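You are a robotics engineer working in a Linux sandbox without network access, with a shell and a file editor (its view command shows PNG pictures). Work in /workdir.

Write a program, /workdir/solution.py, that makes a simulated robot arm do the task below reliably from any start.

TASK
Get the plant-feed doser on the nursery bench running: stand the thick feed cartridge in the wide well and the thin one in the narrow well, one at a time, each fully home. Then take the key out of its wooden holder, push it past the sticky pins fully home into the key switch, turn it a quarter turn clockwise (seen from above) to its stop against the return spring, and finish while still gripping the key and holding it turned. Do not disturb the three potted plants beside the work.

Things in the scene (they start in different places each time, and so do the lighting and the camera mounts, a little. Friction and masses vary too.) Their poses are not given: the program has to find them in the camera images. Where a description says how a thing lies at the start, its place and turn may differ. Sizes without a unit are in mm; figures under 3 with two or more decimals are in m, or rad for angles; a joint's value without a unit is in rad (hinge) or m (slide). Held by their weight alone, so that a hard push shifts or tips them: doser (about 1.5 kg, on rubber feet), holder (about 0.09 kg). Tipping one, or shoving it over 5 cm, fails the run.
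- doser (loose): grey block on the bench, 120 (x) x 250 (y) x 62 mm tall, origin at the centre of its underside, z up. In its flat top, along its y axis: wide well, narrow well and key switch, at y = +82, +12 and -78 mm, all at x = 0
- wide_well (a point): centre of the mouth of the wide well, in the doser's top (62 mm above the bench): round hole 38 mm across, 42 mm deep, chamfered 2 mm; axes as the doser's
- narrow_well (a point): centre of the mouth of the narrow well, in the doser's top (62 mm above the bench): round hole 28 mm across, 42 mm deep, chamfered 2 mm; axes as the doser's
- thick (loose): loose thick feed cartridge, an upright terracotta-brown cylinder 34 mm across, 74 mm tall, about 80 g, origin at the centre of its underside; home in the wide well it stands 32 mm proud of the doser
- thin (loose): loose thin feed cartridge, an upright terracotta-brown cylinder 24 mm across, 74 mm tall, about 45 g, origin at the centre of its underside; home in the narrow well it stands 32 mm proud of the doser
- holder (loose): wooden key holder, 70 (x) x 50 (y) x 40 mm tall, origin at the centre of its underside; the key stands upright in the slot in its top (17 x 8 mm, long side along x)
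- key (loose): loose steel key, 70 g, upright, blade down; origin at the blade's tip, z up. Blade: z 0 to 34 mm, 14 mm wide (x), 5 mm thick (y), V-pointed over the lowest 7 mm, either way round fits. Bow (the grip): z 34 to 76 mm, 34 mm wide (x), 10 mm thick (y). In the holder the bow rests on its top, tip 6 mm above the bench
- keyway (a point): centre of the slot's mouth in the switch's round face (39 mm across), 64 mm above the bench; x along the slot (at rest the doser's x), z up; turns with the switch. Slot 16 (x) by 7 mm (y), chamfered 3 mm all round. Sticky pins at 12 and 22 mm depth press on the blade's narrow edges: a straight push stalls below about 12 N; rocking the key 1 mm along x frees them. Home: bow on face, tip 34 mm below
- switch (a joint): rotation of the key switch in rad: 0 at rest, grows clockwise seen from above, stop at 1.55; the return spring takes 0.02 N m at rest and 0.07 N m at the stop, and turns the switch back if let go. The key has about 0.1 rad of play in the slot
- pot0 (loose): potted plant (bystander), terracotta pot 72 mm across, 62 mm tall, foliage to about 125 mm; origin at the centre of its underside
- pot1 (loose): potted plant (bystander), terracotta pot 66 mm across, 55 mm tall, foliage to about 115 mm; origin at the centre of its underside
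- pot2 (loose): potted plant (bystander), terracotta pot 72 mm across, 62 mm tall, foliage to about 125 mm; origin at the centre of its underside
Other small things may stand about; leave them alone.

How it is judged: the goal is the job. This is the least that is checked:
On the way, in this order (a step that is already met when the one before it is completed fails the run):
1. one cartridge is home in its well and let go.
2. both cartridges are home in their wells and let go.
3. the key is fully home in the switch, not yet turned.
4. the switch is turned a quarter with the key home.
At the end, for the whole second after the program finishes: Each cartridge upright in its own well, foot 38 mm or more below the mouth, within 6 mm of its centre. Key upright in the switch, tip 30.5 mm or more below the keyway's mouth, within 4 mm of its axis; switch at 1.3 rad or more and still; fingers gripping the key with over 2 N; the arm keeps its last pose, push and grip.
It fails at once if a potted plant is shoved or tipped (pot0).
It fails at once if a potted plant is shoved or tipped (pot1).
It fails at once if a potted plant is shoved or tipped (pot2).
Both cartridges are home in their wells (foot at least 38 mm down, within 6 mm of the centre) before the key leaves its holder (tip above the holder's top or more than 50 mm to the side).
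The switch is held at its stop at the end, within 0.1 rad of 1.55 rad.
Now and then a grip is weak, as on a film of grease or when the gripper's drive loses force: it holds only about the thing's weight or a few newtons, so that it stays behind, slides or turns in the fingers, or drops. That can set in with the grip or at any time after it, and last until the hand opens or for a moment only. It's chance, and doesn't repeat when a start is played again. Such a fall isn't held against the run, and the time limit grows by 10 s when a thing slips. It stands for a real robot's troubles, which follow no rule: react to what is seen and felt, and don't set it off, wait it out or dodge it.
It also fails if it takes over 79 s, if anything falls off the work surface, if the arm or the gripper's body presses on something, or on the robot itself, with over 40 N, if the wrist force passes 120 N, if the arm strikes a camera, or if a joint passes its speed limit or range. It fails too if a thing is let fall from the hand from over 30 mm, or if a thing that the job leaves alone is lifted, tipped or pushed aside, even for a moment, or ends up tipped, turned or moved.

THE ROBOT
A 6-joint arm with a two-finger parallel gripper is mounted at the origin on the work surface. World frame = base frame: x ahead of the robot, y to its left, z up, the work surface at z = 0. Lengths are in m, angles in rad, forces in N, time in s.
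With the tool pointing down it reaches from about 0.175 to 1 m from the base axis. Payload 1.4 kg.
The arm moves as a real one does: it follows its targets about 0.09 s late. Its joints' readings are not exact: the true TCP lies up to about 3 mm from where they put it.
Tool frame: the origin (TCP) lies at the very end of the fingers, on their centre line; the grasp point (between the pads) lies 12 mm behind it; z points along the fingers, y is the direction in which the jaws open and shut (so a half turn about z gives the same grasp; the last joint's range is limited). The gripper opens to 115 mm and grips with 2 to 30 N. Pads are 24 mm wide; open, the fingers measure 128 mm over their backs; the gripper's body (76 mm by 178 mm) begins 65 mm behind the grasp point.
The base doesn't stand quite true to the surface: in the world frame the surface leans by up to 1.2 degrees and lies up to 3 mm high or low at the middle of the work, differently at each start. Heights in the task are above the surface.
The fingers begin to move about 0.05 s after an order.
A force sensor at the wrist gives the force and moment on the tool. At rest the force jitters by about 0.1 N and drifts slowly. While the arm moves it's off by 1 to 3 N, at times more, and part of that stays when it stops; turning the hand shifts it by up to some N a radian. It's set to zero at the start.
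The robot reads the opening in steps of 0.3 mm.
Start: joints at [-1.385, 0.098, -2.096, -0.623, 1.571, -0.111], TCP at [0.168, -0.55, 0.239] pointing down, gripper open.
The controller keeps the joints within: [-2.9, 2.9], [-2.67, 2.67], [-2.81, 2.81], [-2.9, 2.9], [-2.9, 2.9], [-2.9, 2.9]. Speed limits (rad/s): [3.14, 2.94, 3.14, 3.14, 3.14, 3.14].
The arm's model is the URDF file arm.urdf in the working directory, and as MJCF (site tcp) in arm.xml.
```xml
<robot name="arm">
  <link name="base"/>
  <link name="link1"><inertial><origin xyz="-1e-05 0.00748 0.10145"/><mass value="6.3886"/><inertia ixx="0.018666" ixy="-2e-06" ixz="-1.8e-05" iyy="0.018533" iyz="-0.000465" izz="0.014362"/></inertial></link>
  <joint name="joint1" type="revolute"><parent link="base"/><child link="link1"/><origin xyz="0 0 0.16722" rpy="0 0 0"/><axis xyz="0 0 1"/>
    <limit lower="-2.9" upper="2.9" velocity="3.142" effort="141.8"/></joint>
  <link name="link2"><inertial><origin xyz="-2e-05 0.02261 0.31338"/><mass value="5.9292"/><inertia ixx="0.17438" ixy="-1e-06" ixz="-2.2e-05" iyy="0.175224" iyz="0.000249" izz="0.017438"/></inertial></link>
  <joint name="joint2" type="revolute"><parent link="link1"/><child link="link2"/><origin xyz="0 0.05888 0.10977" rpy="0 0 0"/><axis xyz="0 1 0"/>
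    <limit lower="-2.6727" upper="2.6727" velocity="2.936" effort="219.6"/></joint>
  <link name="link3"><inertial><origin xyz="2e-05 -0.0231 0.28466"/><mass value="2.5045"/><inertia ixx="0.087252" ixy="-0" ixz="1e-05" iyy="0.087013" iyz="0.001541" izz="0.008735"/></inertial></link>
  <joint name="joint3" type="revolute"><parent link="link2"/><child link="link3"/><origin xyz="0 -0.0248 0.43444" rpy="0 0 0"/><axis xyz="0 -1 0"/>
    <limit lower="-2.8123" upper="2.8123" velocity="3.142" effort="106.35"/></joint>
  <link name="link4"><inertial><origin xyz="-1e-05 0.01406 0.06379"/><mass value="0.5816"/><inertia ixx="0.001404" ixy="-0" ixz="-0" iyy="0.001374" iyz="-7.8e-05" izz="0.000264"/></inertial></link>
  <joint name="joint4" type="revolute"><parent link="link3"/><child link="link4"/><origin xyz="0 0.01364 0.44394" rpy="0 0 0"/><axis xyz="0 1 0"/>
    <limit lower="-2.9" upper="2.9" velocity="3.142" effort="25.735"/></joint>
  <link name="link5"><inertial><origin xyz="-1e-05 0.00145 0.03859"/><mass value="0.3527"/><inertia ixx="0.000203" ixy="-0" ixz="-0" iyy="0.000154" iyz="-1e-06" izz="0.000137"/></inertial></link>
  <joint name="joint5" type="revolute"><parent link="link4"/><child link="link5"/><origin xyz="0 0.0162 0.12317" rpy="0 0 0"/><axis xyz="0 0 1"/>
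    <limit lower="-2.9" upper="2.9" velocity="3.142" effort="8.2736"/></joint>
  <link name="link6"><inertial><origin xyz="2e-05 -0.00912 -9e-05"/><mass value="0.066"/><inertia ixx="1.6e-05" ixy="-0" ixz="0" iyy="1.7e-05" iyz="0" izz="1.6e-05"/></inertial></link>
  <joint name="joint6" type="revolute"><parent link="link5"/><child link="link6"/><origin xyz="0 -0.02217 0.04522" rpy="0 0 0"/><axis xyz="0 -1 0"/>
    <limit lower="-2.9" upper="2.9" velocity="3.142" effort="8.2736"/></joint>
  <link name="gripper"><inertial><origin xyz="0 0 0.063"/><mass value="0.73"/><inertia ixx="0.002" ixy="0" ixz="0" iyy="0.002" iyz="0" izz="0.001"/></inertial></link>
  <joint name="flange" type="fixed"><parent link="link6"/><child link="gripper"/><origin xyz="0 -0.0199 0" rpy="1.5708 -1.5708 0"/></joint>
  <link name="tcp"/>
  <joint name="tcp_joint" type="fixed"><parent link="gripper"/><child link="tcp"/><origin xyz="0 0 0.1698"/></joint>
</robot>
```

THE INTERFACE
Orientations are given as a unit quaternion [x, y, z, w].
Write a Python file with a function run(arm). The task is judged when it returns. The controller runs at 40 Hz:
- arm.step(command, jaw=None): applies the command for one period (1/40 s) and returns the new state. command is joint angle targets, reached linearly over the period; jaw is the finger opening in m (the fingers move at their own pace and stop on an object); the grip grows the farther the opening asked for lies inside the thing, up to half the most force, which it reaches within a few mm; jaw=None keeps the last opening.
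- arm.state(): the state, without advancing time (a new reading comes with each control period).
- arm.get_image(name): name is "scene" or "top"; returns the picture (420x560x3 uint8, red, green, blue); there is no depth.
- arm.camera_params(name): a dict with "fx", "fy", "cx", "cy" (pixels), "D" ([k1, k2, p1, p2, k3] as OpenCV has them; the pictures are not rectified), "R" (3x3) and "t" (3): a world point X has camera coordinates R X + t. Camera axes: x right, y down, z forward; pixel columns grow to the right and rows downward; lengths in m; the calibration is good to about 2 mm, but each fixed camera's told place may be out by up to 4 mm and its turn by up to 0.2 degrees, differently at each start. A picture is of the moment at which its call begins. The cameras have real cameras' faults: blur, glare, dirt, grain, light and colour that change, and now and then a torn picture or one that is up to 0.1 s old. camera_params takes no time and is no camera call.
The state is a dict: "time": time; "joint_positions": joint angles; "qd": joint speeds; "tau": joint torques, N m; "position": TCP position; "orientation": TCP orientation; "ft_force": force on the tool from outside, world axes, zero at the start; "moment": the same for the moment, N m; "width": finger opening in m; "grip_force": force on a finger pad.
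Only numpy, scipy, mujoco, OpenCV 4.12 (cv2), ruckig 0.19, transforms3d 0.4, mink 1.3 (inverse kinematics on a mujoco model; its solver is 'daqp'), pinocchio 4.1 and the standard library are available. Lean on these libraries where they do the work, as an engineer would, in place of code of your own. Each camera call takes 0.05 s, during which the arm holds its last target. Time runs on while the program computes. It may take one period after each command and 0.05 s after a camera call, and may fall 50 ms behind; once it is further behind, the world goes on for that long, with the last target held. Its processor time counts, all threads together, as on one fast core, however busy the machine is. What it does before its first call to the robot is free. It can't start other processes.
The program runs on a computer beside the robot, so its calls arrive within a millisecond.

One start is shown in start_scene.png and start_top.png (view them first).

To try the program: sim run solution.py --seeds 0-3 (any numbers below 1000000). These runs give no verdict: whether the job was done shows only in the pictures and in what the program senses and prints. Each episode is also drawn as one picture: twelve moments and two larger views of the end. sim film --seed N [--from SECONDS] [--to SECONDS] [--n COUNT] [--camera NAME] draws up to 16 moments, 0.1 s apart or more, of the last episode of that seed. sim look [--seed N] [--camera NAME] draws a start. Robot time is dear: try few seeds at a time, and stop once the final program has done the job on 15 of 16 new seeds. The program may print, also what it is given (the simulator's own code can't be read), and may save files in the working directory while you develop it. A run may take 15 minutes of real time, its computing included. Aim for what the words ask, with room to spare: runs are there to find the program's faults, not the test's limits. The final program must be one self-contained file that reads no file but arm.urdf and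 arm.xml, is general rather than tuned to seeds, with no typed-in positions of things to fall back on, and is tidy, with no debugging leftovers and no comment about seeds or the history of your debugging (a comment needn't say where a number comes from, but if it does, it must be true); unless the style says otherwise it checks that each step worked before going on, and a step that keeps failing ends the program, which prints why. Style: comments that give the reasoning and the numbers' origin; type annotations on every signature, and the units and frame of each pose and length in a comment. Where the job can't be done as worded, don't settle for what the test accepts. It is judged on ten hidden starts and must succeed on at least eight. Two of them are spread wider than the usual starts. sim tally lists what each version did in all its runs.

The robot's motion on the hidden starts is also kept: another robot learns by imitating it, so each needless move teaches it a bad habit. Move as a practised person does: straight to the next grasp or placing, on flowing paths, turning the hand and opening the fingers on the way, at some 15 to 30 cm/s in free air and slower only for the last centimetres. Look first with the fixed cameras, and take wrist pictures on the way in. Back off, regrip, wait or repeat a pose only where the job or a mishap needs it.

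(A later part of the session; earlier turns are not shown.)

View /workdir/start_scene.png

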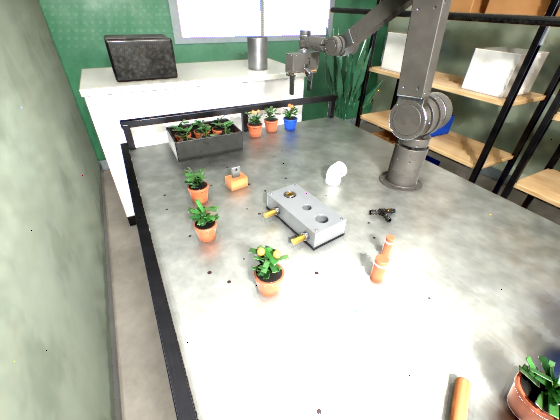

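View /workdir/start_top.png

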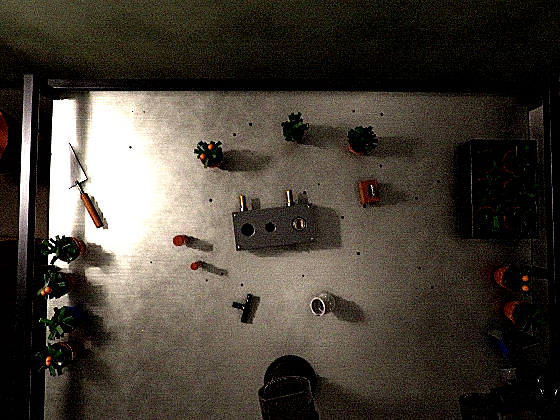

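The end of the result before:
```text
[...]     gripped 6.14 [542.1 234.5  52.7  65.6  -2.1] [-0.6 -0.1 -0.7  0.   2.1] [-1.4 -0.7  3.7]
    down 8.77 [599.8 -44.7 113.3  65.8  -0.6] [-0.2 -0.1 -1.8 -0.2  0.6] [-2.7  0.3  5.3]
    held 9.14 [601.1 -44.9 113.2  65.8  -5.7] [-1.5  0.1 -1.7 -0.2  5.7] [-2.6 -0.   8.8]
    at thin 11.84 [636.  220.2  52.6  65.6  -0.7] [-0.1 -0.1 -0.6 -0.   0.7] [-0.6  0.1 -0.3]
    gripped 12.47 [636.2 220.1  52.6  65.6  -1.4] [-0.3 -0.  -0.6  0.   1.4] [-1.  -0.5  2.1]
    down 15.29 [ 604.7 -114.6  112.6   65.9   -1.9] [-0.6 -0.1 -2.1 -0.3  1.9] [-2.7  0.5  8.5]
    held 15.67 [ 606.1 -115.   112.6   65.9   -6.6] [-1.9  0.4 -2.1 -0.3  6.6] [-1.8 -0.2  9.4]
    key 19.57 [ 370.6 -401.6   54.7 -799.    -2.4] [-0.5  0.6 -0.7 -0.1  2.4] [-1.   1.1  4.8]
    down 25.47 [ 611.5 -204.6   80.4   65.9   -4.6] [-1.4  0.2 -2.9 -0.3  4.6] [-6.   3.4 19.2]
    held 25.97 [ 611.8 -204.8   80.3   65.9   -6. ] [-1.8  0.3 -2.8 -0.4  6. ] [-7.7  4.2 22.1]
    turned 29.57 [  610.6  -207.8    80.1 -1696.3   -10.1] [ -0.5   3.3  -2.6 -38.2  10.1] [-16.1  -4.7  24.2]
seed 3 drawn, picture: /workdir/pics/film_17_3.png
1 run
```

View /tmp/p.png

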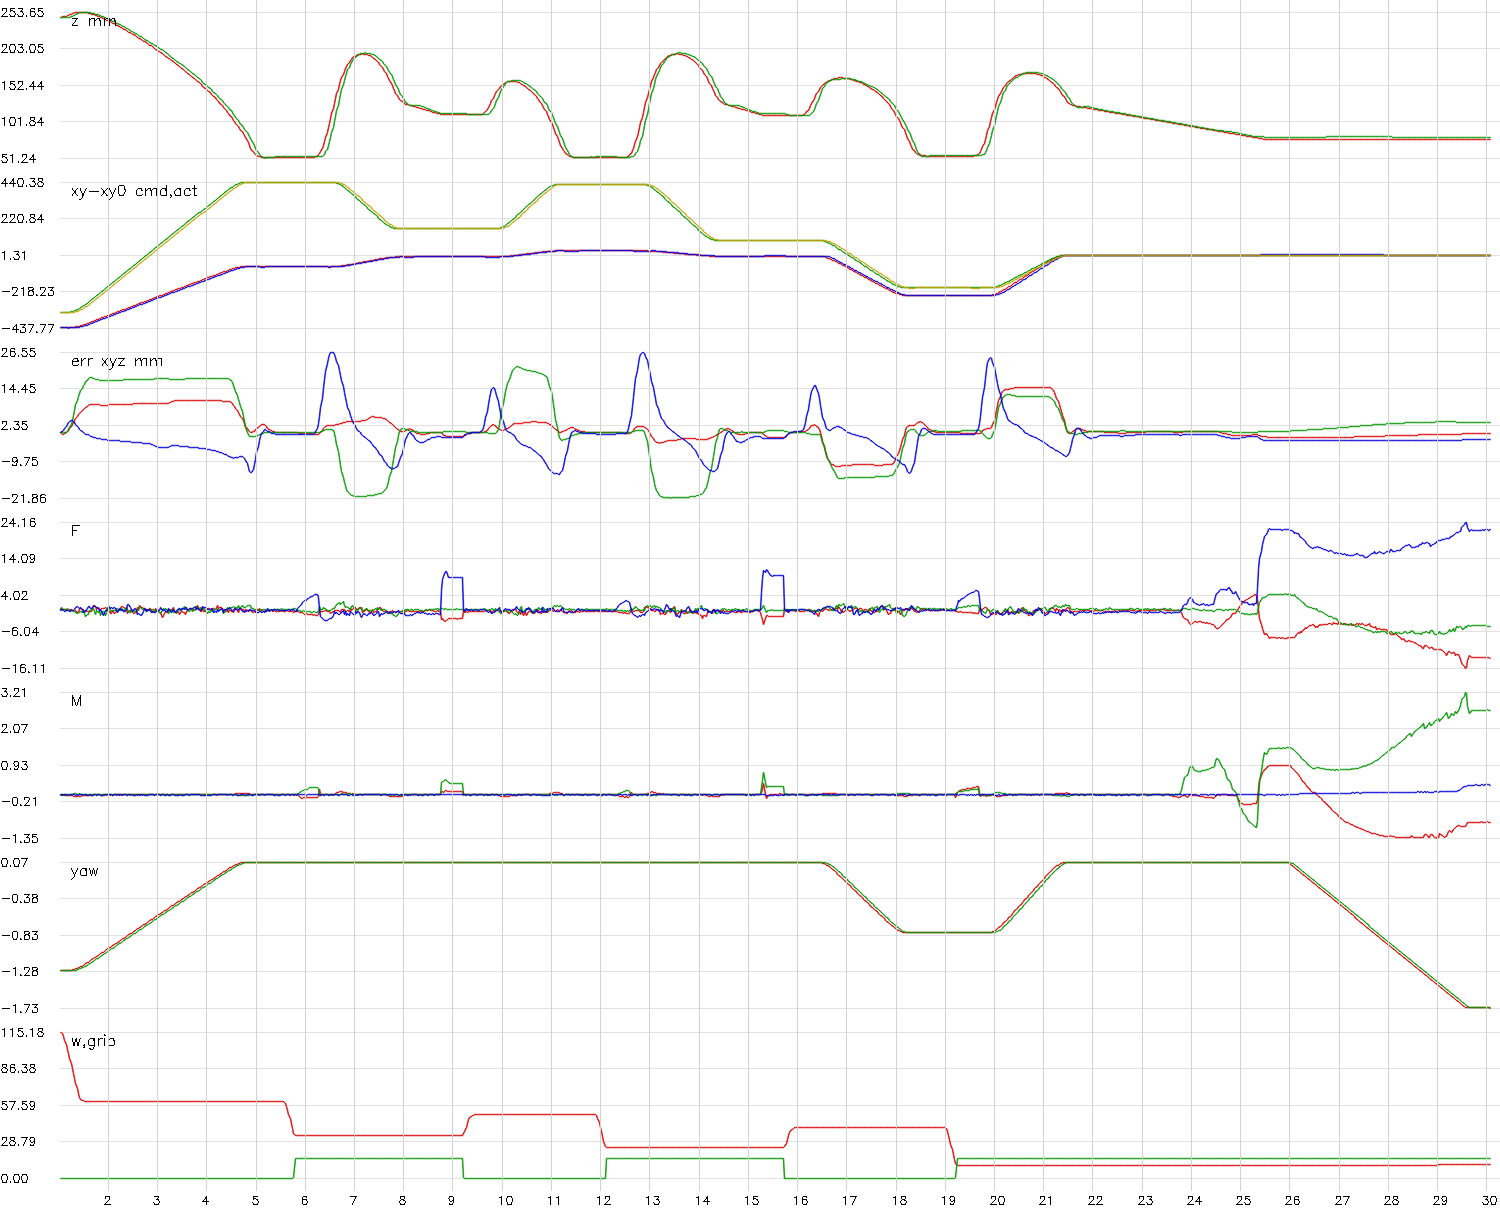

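View /workdir/pics/film_17_3.png

```bash
cd /workdir; cat > dev/tab.py <<'E'
import numpy as np,sys
L=np.load(sys.argv[1]); st=int(sys.argv[2])
for a,b in zip(sys.argv[3::2],sys.argv[4::2]):
  print()
  for r in L[(L[:,0]>=float(a))&(L[:,0]<=float(b))][::st]:
    print('%5.2f c %6.1f %6.1f %6.1f %6.3f| a %6.1f %6.1f %6.1f %6.3f %6.3f| F %5.1f %5.1f %5.1f M %6.3f %6.3f %6.3f w %5.1f g %4.1f'%(r[0],*r[1:4]*1e3,r[4],*r[6:9]*1e3,*r[9:17],r[17]*1e3,r[18]))
E
python dev/tab.py data/log.npy 1 5.5 6.0 7.9 9.2 15.1 15.6;python dev/tab.py data/log.npy 3 23.6 26 29 30
```

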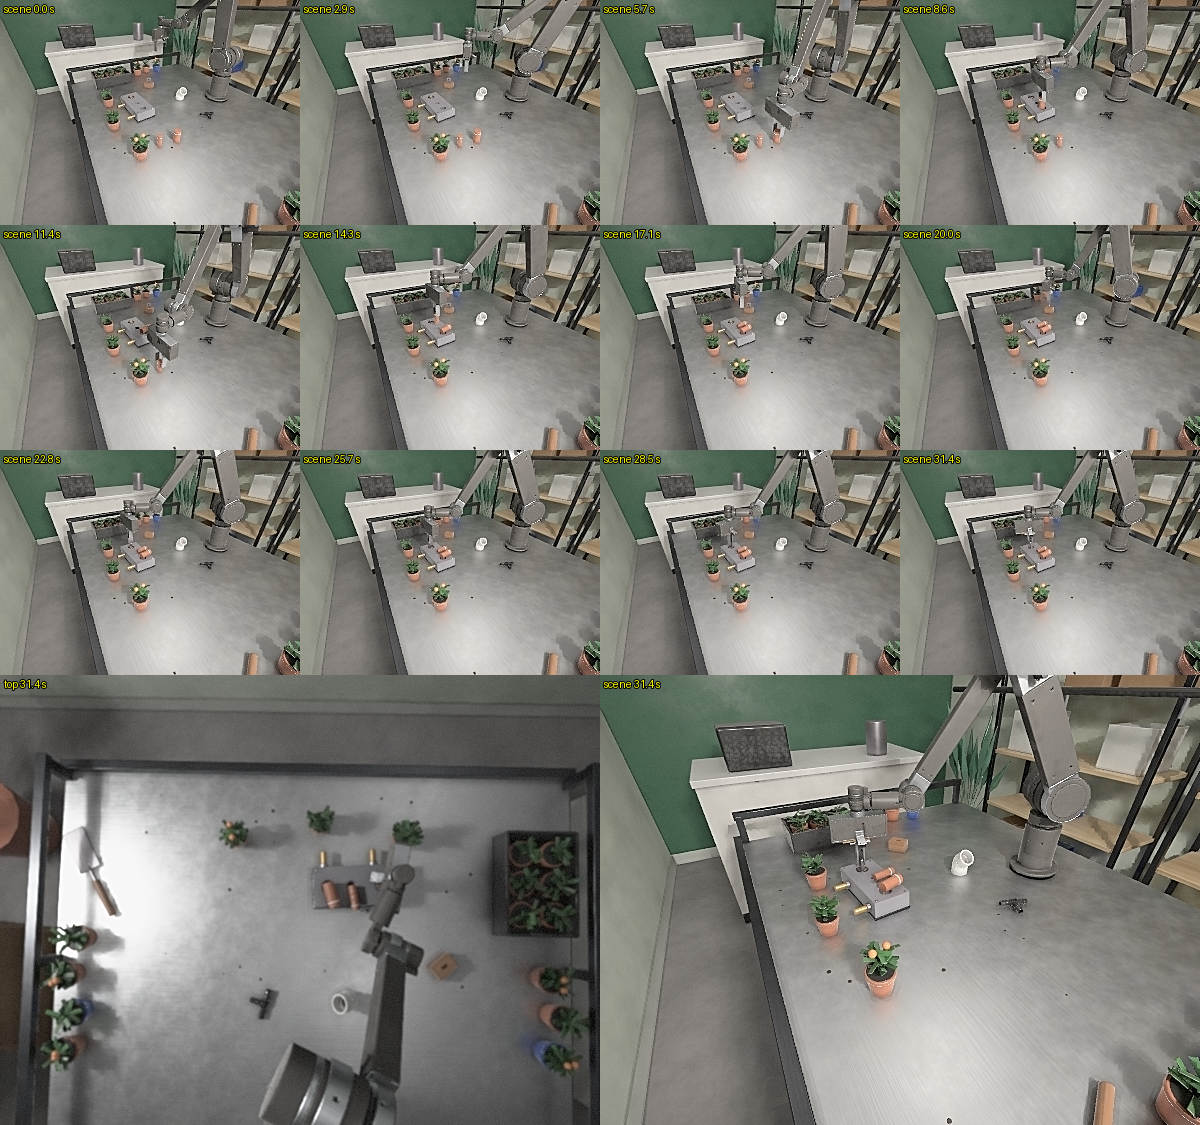

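```text

 5.52 c  541.4  234.4   52.0  0.066| a  541.5  234.5   52.7  0.066 -0.001| F  -0.4   0.2  -0.2 M  0.009  0.008  0.009 w  60.1 g  0.0
 5.54 c  541.4  234.4   52.0  0.066| a  541.5  234.5   52.7  0.066 -0.001| F  -0.3  -0.1  -0.2 M  0.014 -0.000  0.001 w  60.1 g  0.0
 5.57 c  541.4  234.4   52.0  0.066| a  541.5  234.5   52.7  0.066 -0.001| F  -0.4   0.0  -0.2 M  0.009  0.013  0.006 w  60.1 g  0.0
 5.59 c  541.4  234.4   52.0  0.066| a  541.6  234.5   52.7  0.066 -0.001| F  -0.4   0.0  -0.2 M  0.011  0.001 -0.005 w  58.8 g  0.0
 5.62 c  541.4  234.4   52.0  0.066| a  541.6  234.5   52.7  0.066 -0.001| F  -0.4   0.0  -0.3 M  0.016  0.008 -0.002 w  56.7 g  0.0
 5.64 c  541.4  234.4   52.0  0.066| a  541.6  234.5   52.7  0.066 -0.001| F  -0.3  -0.1  -0.2 M  0.010  0.007  0.003 w  53.5 g  0.0
 5.67 c  541.4  234.4   52.0  0.066| a  541.6  234.5   52.7  0.066 -0.001| F  -0.5  -0.0  -0.0 M  0.006  0.005  0.000 w  50.3 g  0.0
 5.69 c  541.4  234.4   52.0  0.066| a  541.6  234.5   52.7  0.066 -0.001| F  -0.5   0.0  -0.3 M  0.005  0.011 -0.004 w  46.6 g  0.0
 5.72 c  541.4  234.4   52.0  0.066| a  541.6  234.5   52.7  0.066 -0.001| F  -0.4   0.0  -0.1 M  0.006  0.003 -0.002 w  42.8 g  0.0
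 5.74 c  541.4  234.4   52.0  0.066| a  541.6  234.5   52.7  0.066 -0.001| F  -0.4   0.1  -0.1 M  0.010  0.012  0.003 w  38.8 g  0.0
 5.77 c  541.4  234.4   52.0  0.066| a  541.7  234.5   52.7  0.066 -0.001| F  -0.7   0.4   0.1 M -0.017  0.026  0.004 w  35.1 g  0.3
 5.79 c  541.4  234.4   52.0  0.066| a  541.7  234.4   52.7  0.066 -0.001| F  -0.5   0.3  -0.5 M  0.028  0.011 -0.000 w  33.8 g 15.0
 5.82 c  541.4  234.4   52.0  0.066| a  541.7  234.4   52.8  0.066 -0.001| F  -0.2   0.0  -0.6 M  0.023  0.005 -0.012 w  33.8 g 15.0
 5.84 c  541.4  234.4   52.0  0.066| a  541.7  234.4   52.7  0.066 -0.001| F  -0.5  -0.2   0.2 M  0.015  0.033  0.001 w  33.8 g 15.0
 5.87 c  541.4  234.4   52.0  0.066| a  541.7  234.4   52.7  0.066 -0.001| F  -0.5  -0.2   0.7 M -0.020  0.042  0.000 w  33.8 g 15.0
 5.89 c  541.4  234.4   52.0  0.066| a  541.8  234.4   52.7  0.066 -0.001| F  -0.7  -0.2   1.0 M -0.053  0.073  0.002 w  33.8 g 15.0
 5.92 c  541.4  234.4   52.0  0.066| a  541.8  234.5   52.7  0.066 -0.001| F  -0.9  -0.6   1.5 M -0.099  0.100  0.003 w  33.8 g 15.0
 5.94 c  541.4  234.4   52.0  0.066| a  541.8  234.5   52.7  0.066 -0.002| F  -0.9  -0.5   1.9 M -0.112  0.140 -0.001 w  33.8 g 15.0
 5.97 c  541.4  234.4   52.0  0.066| a  541.9  234.5   52.7  0.066 -0.002| F  -1.0  -0.3   2.2 M -0.071  0.150  0.000 w  33.8 g 15.0
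 5.99 c  541.4  234.4   52.0  0.066| a  541.9  234.5   52.7  0.066 -0.002| F  -1.3  -0.5   2.4 M -0.074  0.167  0.005 w  33.8 g 15.0

 7.92 c  599.6  -44.8  132.8  0.066| a  599.2  -44.9  142.3  0.062  0.000| F  -0.7  -0.8  -0.9 M -0.057 -0.009 -0.004 w  33.8 g 15.0
 7.94 c  599.6  -44.8  130.7  0.066| a  599.4  -45.7  139.1  0.062  0.001| F  -0.6  -0.4  -1.0 M -0.054 -0.004 -0.001 w  33.8 g 15.0
 7.97 c  599.6  -44.8  129.0  0.066| a  599.5  -46.0  136.0  0.063  0.001| F  -0.5  -0.5  -1.2 M -0.038 -0.012 -0.001 w  33.8 g 15.0
 7.99 c  599.6  -44.8  127.7  0.066| a  599.4  -45.9  133.1  0.063  0.002| F  -0.7   0.0  -1.4 M  0.022 -0.008  0.005 w  33.8 g 15.0
 8.02 c  599.6  -44.8  126.7  0.066| a  599.3  -45.9  130.6  0.063  0.002| F  -0.7  -0.4  -1.2 M -0.012 -0.001  0.003 w  33.8 g 15.0
 8.04 c  599.6  -44.8  126.0  0.066| a  599.0  -45.7  128.5  0.064  0.003| F  -0.5  -0.1  -1.6 M  0.010  0.007  0.000 w  33.8 g 15.0
 8.07 c  599.6  -44.8  125.5  0.066| a  598.8  -45.6  126.8  0.064  0.004| F  -0.2  -0.1  -1.7 M -0.003  0.005 -0.004 w  33.8 g 15.0
 8.09 c  599.6  -44.8  125.0  0.066| a  598.6  -45.4  125.5  0.064  0.004| F  -0.3   0.1  -1.6 M  0.016  0.014 -0.005 w  33.8 g 15.0
 8.12 c  599.6  -44.8  124.5  0.066| a  598.5  -45.2  124.7  0.065  0.004| F  -0.4  -0.3  -1.5 M  0.009  0.022 -0.001 w  33.8 g 15.0
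 8.14 c  599.6  -44.8  124.0  0.066| a  598.6  -45.1  124.3  0.065  0.003| F  -0.7  -0.1  -1.4 M  0.014  0.021 -0.004 w  33.8 g 15.0
 8.17 c  599.6  -44.8  123.5  0.066| a  598.8  -45.0  124.2  0.065  0.002| F  -0.6  -0.1  -1.6 M  0.012  0.025 -0.001 w  33.8 g 15.0
 8.19 c  599.6  -44.8  123.0  0.066| a  599.1  -44.9  124.3  0.065  0.001| F  -0.5  -0.3  -1.3 M  0.022  0.006 -0.002 w  33.8 g 15.0
 8.22 c  599.6  -44.8  122.5  0.066| a  599.4  -44.9  124.4  0.065 -0.000| F  -0.6  -0.1  -1.2 M  0.011  0.009 -0.003 w  33.8 g 15.0
 8.24 c  599.6  -44.8  122.0  0.066| a  599.7  -44.8  124.4  0.066 -0.001| F  -0.5  -0.1  -1.2 M  0.006  0.004  0.006 w  33.8 g 15.0
 8.27 c  599.6  -44.8  121.5  0.066| a  599.9  -44.8  124.4  0.066 -0.002| F  -0.5   0.0  -0.9 M  0.005  0.005  0.001 w  33.8 g 15.0
 8.29 c  599.6  -44.8  121.0  0.066| a  600.0  -44.8  124.2  0.066 -0.003| F  -0.5   0.1  -0.9 M  0.007  0.010 -0.003 w  33.8 g 15.0
 8.32 c  599.6  -44.8  120.5  0.066| a  600.2  -44.8  123.9  0.066 -0.003| F  -0.5  -0.2  -0.9 M  0.012  0.015 -0.004 w  33.8 g 15.0
 8.34 c  599.6  -44.8  120.0  0.066| a  600.3  -44.8  123.5  0.066 -0.003| F  -0.4  -0.3  -1.0 M  0.017  0.010  0.000 w  33.8 g 15.0
 8.37 c  599.6  -44.8  119.5  0.066| a  600.3  -44.8  123.0  0.066 -0.003| F  -0.5  -0.3  -0.9 M  0.010  0.007 -0.006 w  33.8 g 15.0
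 8.39 c  599.6  -44.8  119.0  0.066| a  600.3  -44.8  122.4  0.066 -0.003| F  -0.6  -0.4  -0.7 M  0.010  0.014 -0.007 w  33.8 g 15.0
 8.42 c  599.6  -44.8  118.5  0.066| a  600.3  -44.8  121.7  0.066 -0.003| F  -0.5  -0.3  -1.2 M  0.004  0.006  0.009 w  33.8 g 15.0
 8.44 c  599.6  -44.8  118.0  0.066| a  600.2  -44.8  121.0  0.066 -0.002| F  -0.2  -0.0  -1.0 M  0.007  0.014  0.008 w  33.8 g 15.0
 8.47 c  599.6  -44.8  117.5  0.066| a  600.1  -44.7  120.3  0.066 -0.002| F  -0.3  -0.1  -1.0 M  0.003  0.018  0.003 w  33.8 g 15.0
 8.49 c  599.6  -44.8  117.0  0.066| a  600.0  -44.7  119.5  0.066 -0.002| F  -0.4  -0.1  -1.3 M  0.018  0.015 -0.006 w  33.8 g 15.0
 8.52 c  599.6  -44.8  116.5  0.066| a  599.9  -44.7  118.8  0.066 -0.001| F  -0.1  -0.1  -1.0 M  0.017  0.011 -0.001 w  33.8 g 15.0
 8.54 c  599.6  -44.8  116.0  0.066| a  599.8  -44.7  118.1  0.066 -0.001| F  -0.3  -0.1  -1.3 M  0.012  0.016  0.009 w  33.8 g 15.0
 8.57 c  599.6  -44.8  115.5  0.066| a  599.7  -44.7  117.4  0.066 -0.001| F  -0.2   0.0  -1.3 M  0.014  0.008 -0.001 w  33.8 g 15.0
 8.59 c  599.6  -44.8  115.0  0.066| a  599.7  -44.7  116.8  0.066 -0.000| F  -0.3   0.0  -1.2 M  0.018  0.016  0.003 w  33.8 g 15.0
 8.62 c  599.6  -44.8  114.5  0.066| a  599.6  -44.7  116.2  0.066 -0.000| F  -0.5   0.1  -1.3 M  0.016  0.016 -0.005 w  33.8 g 15.0
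 8.64 c  599.6  -44.8  114.0  0.066| a  599.6  -44.7  115.6  0.066 -0.000| F  -0.6   0.2  -1.1 M  0.016  0.022  0.004 w  33.8 g 15.0
 8.67 c  599.6  -44.8  113.5  0.066| a  599.6  -44.7  115.1  0.066 -0.000| F  -0.4   0.0  -1.0 M  0.018  0.006  0.003 w  33.8 g 15.0
 8.69 c  599.6  -44.8  113.0  0.066| a  599.6  -44.7  114.6  0.066 -0.000| F  -0.3   0.2  -1.1 M  0.015  0.009  0.003 w  33.8 g 15.0
 8.72 c  599.6  -44.8  112.5  0.066| a  599.6  -44.7  114.1  0.066 -0.000| F  -0.6   0.1  -1.3 M  0.011  0.019  0.001 w  33.8 g 15.0
 8.74 c  599.6  -44.8  112.0  0.066| a  599.6  -44.7  113.6  0.066 -0.000| F  -0.4   0.2  -1.2 M  0.012  0.013  0.005 w  33.8 g 15.0
 8.77 c  599.6  -44.8  111.5  0.066| a  599.8  -44.7  113.3  0.066 -0.001| F  -2.7   0.3   5.3 M  0.104  0.376  0.016 w  33.8 g 15.0
 8.79 c  599.6  -44.8  111.5  0.066| a  600.2  -44.8  113.2  0.066 -0.002| F  -2.6   0.2   8.2 M  0.105  0.409  0.015 w  33.8 g 15.0
 8.82 c  599.6  -44.8  111.5  0.066| a  600.6  -44.8  113.2  0.066 -0.004| F  -2.9   0.1   9.3 M  0.084  0.433  0.012 w  33.8 g 15.0
 8.84 c  599.6  -44.8  111.5  0.066| a  600.9  -44.9  113.1  0.066 -0.005| F  -3.2   0.2  10.5 M  0.130  0.466  0.008 w  33.8 g 15.0
 8.87 c  599.6  -44.8  111.5  0.066| a  601.0  -44.9  113.1  0.066 -0.006| F  -3.1   0.1  10.5 M  0.147  0.461  0.006 w  33.8 g 15.0
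 8.89 c  599.6  -44.8  111.5  0.066| a  601.1  -44.9  113.2  0.066 -0.006| F  -2.7   0.2   9.7 M  0.110  0.423  0.012 w  33.8 g 15.0
 8.92 c  599.6  -44.8  111.5  0.066| a  601.1  -44.9  113.2  0.066 -0.006| F  -2.6   0.0   9.0 M  0.106  0.374  0.019 w  33.8 g 15.0
 8.94 c  599.6  -44.8  111.5  0.066| a  601.1  -44.9  113.2  0.066 -0.006| F  -2.5   0.1   8.8 M  0.102  0.355  0.020 w  33.8 g 15.0
 8.97 c  599.6  -44.8  111.5  0.066| a  601.1  -44.9  113.2  0.066 -0.006| F  -2.5  -0.0   8.8 M  0.098  0.359  0.011 w  33.8 g 15.0
 8.99 c  599.6  -44.8  111.5  0.066| a  601.1  -44.9  113.2  0.066 -0.006| F  -2.5   0.2   8.8 M  0.091  0.358  0.001 w  33.8 g 15.0
 9.02 c  599.6  -44.8  111.5  0.066| a  601.1  -44.9  113.2  0.066 -0.006| F  -2.5  -0.0   8.8 M  0.098  0.361  0.005 w  33.8 g 15.0
 9.04 c  599.6  -44.8  111.5  0.066| a  601.1  -44.9  113.2  0.066 -0.006| F  -2.6   0.1   8.9 M  0.108  0.360  0.008 w  33.8 g 15.0
 9.07 c  599.6  -44.8  111.5  0.066| a  601.1  -44.9  113.2  0.066 -0.006| F  -2.5   0.2   8.8 M  0.107  0.356  0.004 w  33.8 g 15.0
 9.09 c  599.6  -44.8  111.5  0.066| a  601.1  -44.9  113.2  0.066 -0.006| F  -2.6   0.0   8.9 M  0.098  0.366  0.007 w  33.8 g 15.0
 9.12 c  599.6  -44.8  111.5  0.066| a  601.1  -44.9  113.2  0.066 -0.006| F  -2.5  -0.0   8.7 M  0.098  0.358  0.002 w  33.8 g 15.0
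 9.14 c  599.6  -44.8  111.5  0.066| a  601.1  -44.9  113.2  0.066 -0.006| F  -2.6  -0.0   8.8 M  0.108  0.360  0.011 w  33.8 g 15.0
 9.17 c  599.6  -44.8  111.5  0.066| a  601.1  -44.9  113.2  0.066 -0.006| F  -2.5   0.1   8.8 M  0.093  0.365  0.011 w  33.8 g 15.0
 9.19 c  599.6  -44.8  111.5  0.066| a  601.1  -44.9  113.2  0.066 -0.006| F  -2.5  -0.0   8.8 M  0.095  0.355  0.008 w  33.8 g 15.0

15.12 c  604.2 -114.6  114.0  0.066| a  604.2 -114.4  115.6  0.066 -0.000| F  -0.2  -0.0  -0.3 M  0.013  0.016 -0.004 w  23.7 g 15.0
15.14 c  604.2 -114.6  113.5  0.066| a  604.2 -114.4  115.1  0.066 -0.000| F  -0.3   0.1  -0.3 M  0.013  0.013 -0.001 w  23.7 g 15.0
15.17 c  604.2 -114.6  113.0  0.066| a  604.2 -114.4  114.6  0.066 -0.000| F  -0.2   0.2   0.0 M  0.015  0.009  0.001 w  23.7 g 15.0
15.19 c  604.2 -114.6  112.5  0.066| a  604.2 -114.4  114.1  0.066 -0.000| F  -0.1   0.0  -0.3 M  0.002  0.006  0.002 w  23.7 g 15.0
15.22 c  604.2 -114.6  112.0  0.066| a  604.2 -114.4  113.6  0.066 -0.000| F  -0.5  -0.1  -0.3 M  0.007  0.006  0.003 w  23.7 g 15.0
15.24 c  604.2 -114.6  111.5  0.066| a  604.2 -114.5  113.1  0.066 -0.000| F  -0.7  -0.1  -0.2 M  0.012  0.013 -0.001 w  23.7 g 15.0
15.27 c  604.2 -114.6  111.0  0.066| a  604.4 -114.5  112.7  0.066 -0.000| F  -2.0   0.0   4.7 M  0.073  0.239  0.008 w  23.7 g 15.0
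15.29 c  604.2 -114.6  110.5  0.066| a  604.7 -114.6  112.6  0.066 -0.002| F  -2.7   0.5   8.5 M  0.214  0.455  0.025 w  23.7 g 15.0
15.32 c  604.2 -114.6  110.5  0.066| a  605.1 -114.6  112.5  0.066 -0.003| F  -4.0   1.2  10.9 M  0.341  0.685  0.026 w  23.7 g 15.0
15.34 c  604.2 -114.6  110.5  0.066| a  605.4 -114.8  112.5  0.066 -0.005| F  -2.6  -0.2  10.1 M  0.011  0.388  0.005 w  23.7 g 15.0
15.37 c  604.2 -114.6  110.5  0.066| a  605.7 -114.9  112.5  0.066 -0.006| F  -1.6  -0.7  11.1 M -0.110  0.227 -0.011 w  23.7 g 15.0
15.39 c  604.2 -114.6  110.5  0.066| a  605.9 -115.0  112.6  0.066 -0.006| F  -1.7  -0.2  10.9 M -0.045  0.248 -0.014 w  23.7 g 15.0
15.42 c  604.2 -114.6  110.5  0.066| a  606.0 -115.0  112.6  0.066 -0.007| F  -1.8  -0.1  10.2 M -0.006  0.255 -0.009 w  23.7 g 15.0
15.44 c  604.2 -114.6  110.5  0.066| a  606.1 -115.0  112.6  0.066 -0.007| F  -2.0  -0.3   9.3 M  0.019  0.251 -0.006 w  23.7 g 15.0
15.47 c  604.2 -114.6  110.5  0.066| a  606.1 -115.0  112.6  0.066 -0.007| F  -1.9  -0.1   9.4 M  0.018  0.256 -0.006 w  23.7 g 15.0
15.49 c  604.2 -114.6  110.5  0.066| a  606.1 -115.0  112.6  0.066 -0.007| F  -2.0  -0.3   9.2 M  0.022  0.261 -0.015 w  23.7 g 15.0
15.52 c  604.2 -114.6  110.5  0.066| a  606.1 -115.0  112.6  0.066 -0.007| F  -1.8  -0.2   9.4 M  0.019  0.261 -0.005 w  23.7 g 15.0
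15.54 c  604.2 -114.6  110.5  0.066| a  606.1 -115.0  112.6  0.066 -0.007| F  -1.8  -0.2   9.4 M  0.021  0.261  0.000 w  23.7 g 15.0
15.57 c  604.2 -114.6  110.5  0.066| a  606.1 -115.0  112.6  0.066 -0.007| F  -1.9  -0.2   9.4 M  0.025  0.248 -0.010 w  23.7 g 15.0
15.59 c  604.2 -114.6  110.5  0.066| a  606.1 -115.0  112.6  0.066 -0.007| F  -1.9  -0.3   9.4 M  0.019  0.264 -0.018 w  23.7 g 15.0

23.62 c  610.1 -204.4   99.7  0.066| a  610.0 -204.6  100.6  0.065 -0.000| F  -0.2  -0.1  -0.8 M -0.038 -0.002 -0.002 w   9.8 g 15.0
23.69 c  610.1 -204.4   98.8  0.066| a  610.1 -204.6   99.8  0.066 -0.000| F  -0.4  -0.4  -0.7 M -0.051  0.002  0.005 w   9.8 g 15.0
23.77 c  610.1 -204.4   97.9  0.066| a  610.1 -204.6   98.9  0.066 -0.000| F  -0.4  -0.4  -0.7 M -0.072  0.011  0.002 w   9.8 g 15.0
23.84 c  610.1 -204.4   97.0  0.066| a  610.0 -204.6   97.9  0.066  0.000| F  -2.2   0.3   1.0 M -0.021  0.430  0.002 w   9.8 g 15.0
23.92 c  610.1 -204.4   96.1  0.066| a  609.8 -204.6   96.9  0.065  0.001| F  -2.8  -0.1   2.0 M -0.067  0.590 -0.001 w   9.8 g 15.0
23.99 c  610.1 -204.4   95.2  0.066| a  609.8 -204.6   96.1  0.065  0.001| F  -4.1   0.0   3.2 M -0.001  0.886  0.002 w   9.8 g 15.0
24.07 c  610.1 -204.4   94.3  0.066| a  609.8 -204.6   95.2  0.065  0.001| F  -3.4   0.2   1.8 M -0.013  0.770 -0.001 w   9.8 g 15.0
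24.14 c  610.1 -204.4   93.4  0.066| a  609.8 -204.6   94.2  0.065  0.001| F  -3.4  -0.0   1.3 M -0.027  0.726 -0.005 w   9.8 g 15.0
24.22 c  610.1 -204.4   92.5  0.066| a  609.8 -204.6   93.2  0.065  0.001| F  -3.5  -0.3   1.5 M -0.051  0.753 -0.001 w   9.8 g 15.0
24.29 c  610.1 -204.4   91.6  0.066| a  609.8 -204.6   92.3  0.065  0.001| F  -3.8  -0.2   1.2 M -0.072  0.769  0.000 w   9.8 g 15.0
24.37 c  610.1 -204.4   90.7  0.066| a  609.8 -204.6   91.4  0.065  0.001| F  -3.8  -0.4   1.2 M -0.077  0.818 -0.001 w   9.8 g 15.0
24.44 c  610.1 -204.4   89.8  0.066| a  609.8 -204.6   90.5  0.065  0.001| F  -4.1  -0.5   1.4 M -0.098  0.845 -0.001 w   9.8 g 15.0
24.52 c  610.1 -204.4   88.9  0.066| a  609.9 -204.6   89.8  0.065  0.000| F  -5.2  -0.1   4.5 M -0.012  1.131  0.005 w   9.8 g 15.0
24.59 c  610.1 -204.4   88.0  0.066| a  610.2 -204.6   89.2  0.066 -0.001| F  -4.6   0.0   5.5 M -0.007  0.996 -0.000 w   9.8 g 15.0
24.67 c  610.1 -204.4   87.1  0.066| a  610.5 -204.5   88.7  0.066 -0.002| F  -3.5  -0.1   5.7 M -0.003  0.778  0.001 w   9.8 g 15.0
24.74 c  610.1 -204.4   86.2  0.066| a  610.8 -204.5   88.0  0.066 -0.003| F  -2.6  -0.2   5.8 M -0.008  0.496  0.005 w   9.8 g 15.0
24.82 c  610.1 -204.4   85.3  0.066| a  611.1 -204.5   87.4  0.066 -0.004| F  -1.7   0.1   5.2 M -0.006  0.304  0.005 w   9.8 g 15.0
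24.89 c  610.1 -204.4   84.4  0.066| a  611.3 -204.4   86.6  0.066 -0.004| F  -1.0  -0.1   4.9 M -0.022  0.087  0.001 w   9.8 g 15.0
24.97 c  610.1 -204.4   83.5  0.066| a  611.3 -204.4   85.6  0.066 -0.004| F   0.4  -0.5   3.3 M -0.156 -0.220  0.012 w   9.8 g 15.0
25.04 c  610.1 -204.4   82.6  0.066| a  611.2 -204.4   84.4  0.066 -0.004| F   1.9  -1.0   2.2 M -0.272 -0.522  0.009 w   9.8 g 15.0
25.12 c  610.1 -204.4   81.7  0.066| a  611.1 -204.4   83.3  0.066 -0.003| F   2.7  -1.2   1.8 M -0.289 -0.717  0.009 w   9.8 g 15.0
25.19 c  610.1 -204.4   80.8  0.066| a  611.0 -204.4   82.3  0.066 -0.003| F   3.3  -1.3   1.4 M -0.301 -0.855 -0.000 w   9.8 g 15.0
25.27 c  610.1 -204.4   79.9  0.066| a  611.0 -204.4   81.4  0.066 -0.003| F   3.9  -1.3   1.2 M -0.276 -0.949  0.010 w   9.8 g 15.0
25.34 c  610.1 -204.4   79.0  0.066| a  611.0 -204.4   80.6  0.066 -0.002| F   2.7  -0.7   5.8 M -0.155 -0.809  0.013 w   9.8 g 15.0
25.42 c  610.1 -204.4   78.1  0.066| a  611.4 -204.6   80.4  0.066 -0.004| F  -4.2   2.7  16.1 M  0.591  0.741  0.010 w   9.8 g 15.0
25.49 c  610.1 -204.4   77.5  0.066| a  611.6 -204.7   80.3  0.066 -0.005| F  -6.8   3.5  20.1 M  0.785  1.311 -0.006 w   9.8 g 15.0
25.57 c  610.1 -204.4   77.5  0.066| a  611.8 -204.8   80.3  0.066 -0.006| F  -7.5   4.1  22.0 M  0.898  1.401  0.007 w   9.8 g 15.0
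25.64 c  610.1 -204.4   77.5  0.066| a  611.8 -204.8   80.3  0.066 -0.006| F  -7.8   4.2  22.0 M  0.926  1.460  0.002 w   9.8 g 15.0
25.72 c  610.1 -204.4   77.5  0.066| a  611.8 -204.8   80.3  0.066 -0.006| F  -7.7   4.1  22.1 M  0.928  1.461  0.001 w   9.8 g 15.0
25.79 c  610.1 -204.4   77.5  0.066| a  611.8 -204.8   80.3  0.066 -0.006| F  -7.8   4.2  22.2 M  0.916  1.463  0.002 w   9.8 g 15.0
25.87 c  610.1 -204.4   77.5  0.066| a  611.8 -204.8   80.3  0.066 -0.006| F  -7.9   4.1  22.1 M  0.923  1.469  0.004 w   9.8 g 15.0
25.94 c  610.1 -204.4   77.5  0.066| a  611.8 -204.8   80.3  0.066 -0.006| F  -7.9   4.2  22.0 M  0.926  1.464  0.005 w   9.8 g 15.0

29.02 c  610.1 -204.4   77.5 -1.459| a  610.9 -207.8   80.3 -1.422 -0.011| F -11.0  -6.6  19.1 M -1.326  2.386  0.088 w  10.4 g 15.4
29.09 c  610.1 -204.4   77.5 -1.497| a  610.9 -207.8   80.2 -1.459 -0.011| F -11.4  -6.6  19.3 M -1.281  2.398  0.094 w  10.4 g 15.4
29.17 c  610.1 -204.4   77.5 -1.534| a  610.8 -207.8   80.2 -1.497 -0.011| F -12.0  -6.6  19.7 M -1.314  2.522  0.098 w  10.4 g 15.4
29.24 c  610.1 -204.4   77.5 -1.572| a  610.8 -207.8   80.2 -1.534 -0.011| F -11.6  -5.5  19.6 M -1.118  2.426  0.099 w  10.4 g 15.4
29.32 c  610.1 -204.4   77.5 -1.609| a  610.8 -207.8   80.2 -1.572 -0.010| F -11.9  -5.3  20.4 M -1.070  2.467  0.100 w  10.4 g 15.4
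29.39 c  610.1 -204.4   77.5 -1.647| a  610.8 -207.7   80.2 -1.609 -0.010| F -12.4  -4.7  21.2 M -0.975  2.551  0.119 w  10.6 g 15.5
29.47 c  610.1 -204.4   77.5 -1.684| a  610.7 -207.7   80.2 -1.647 -0.010| F -13.8  -4.8  21.7 M -0.980  2.797  0.183 w  10.6 g 15.5
29.54 c  610.1 -204.4   77.5 -1.722| a  610.6 -207.7   80.1 -1.684 -0.010| F -15.7  -5.2  23.5 M -0.999  3.069  0.252 w  10.6 g 15.5
29.62 c  610.1 -204.4   77.5 -1.734| a  610.6 -207.7   80.1 -1.718 -0.010| F -14.0  -4.3  22.5 M -0.866  2.764  0.282 w  10.6 g 15.4
29.69 c  610.1 -204.4   77.5 -1.734| a  610.6 -207.6   80.0 -1.731 -0.009| F -13.2  -4.4  22.1 M -0.847  2.621  0.292 w  10.6 g 15.3
29.77 c  610.1 -204.4   77.5 -1.734| a  610.6 -207.6   80.1 -1.734 -0.009| F -13.2  -4.5  21.7 M -0.851  2.636  0.311 w  10.6 g 15.4
29.84 c  610.1 -204.4   77.5 -1.734| a  610.6 -207.6   80.0 -1.735 -0.009| F -13.3  -4.5  21.9 M -0.852  2.640  0.301 w  10.6 g 15.4
29.92 c  610.1 -204.4   77.5 -1.734| a  610.6 -207.6   80.1 -1.735 -0.009| F -13.3  -4.4  22.0 M -0.854  2.641  0.311 w  10.6 g 15.4
29.99 c  610.1 -204.4   77.5 -1.734| a  610.6 -207.6   80.1 -1.735 -0.009| F -13.3  -4.5  22.0 M -0.860  2.638  0.310 w  10.6 g 15.4
```

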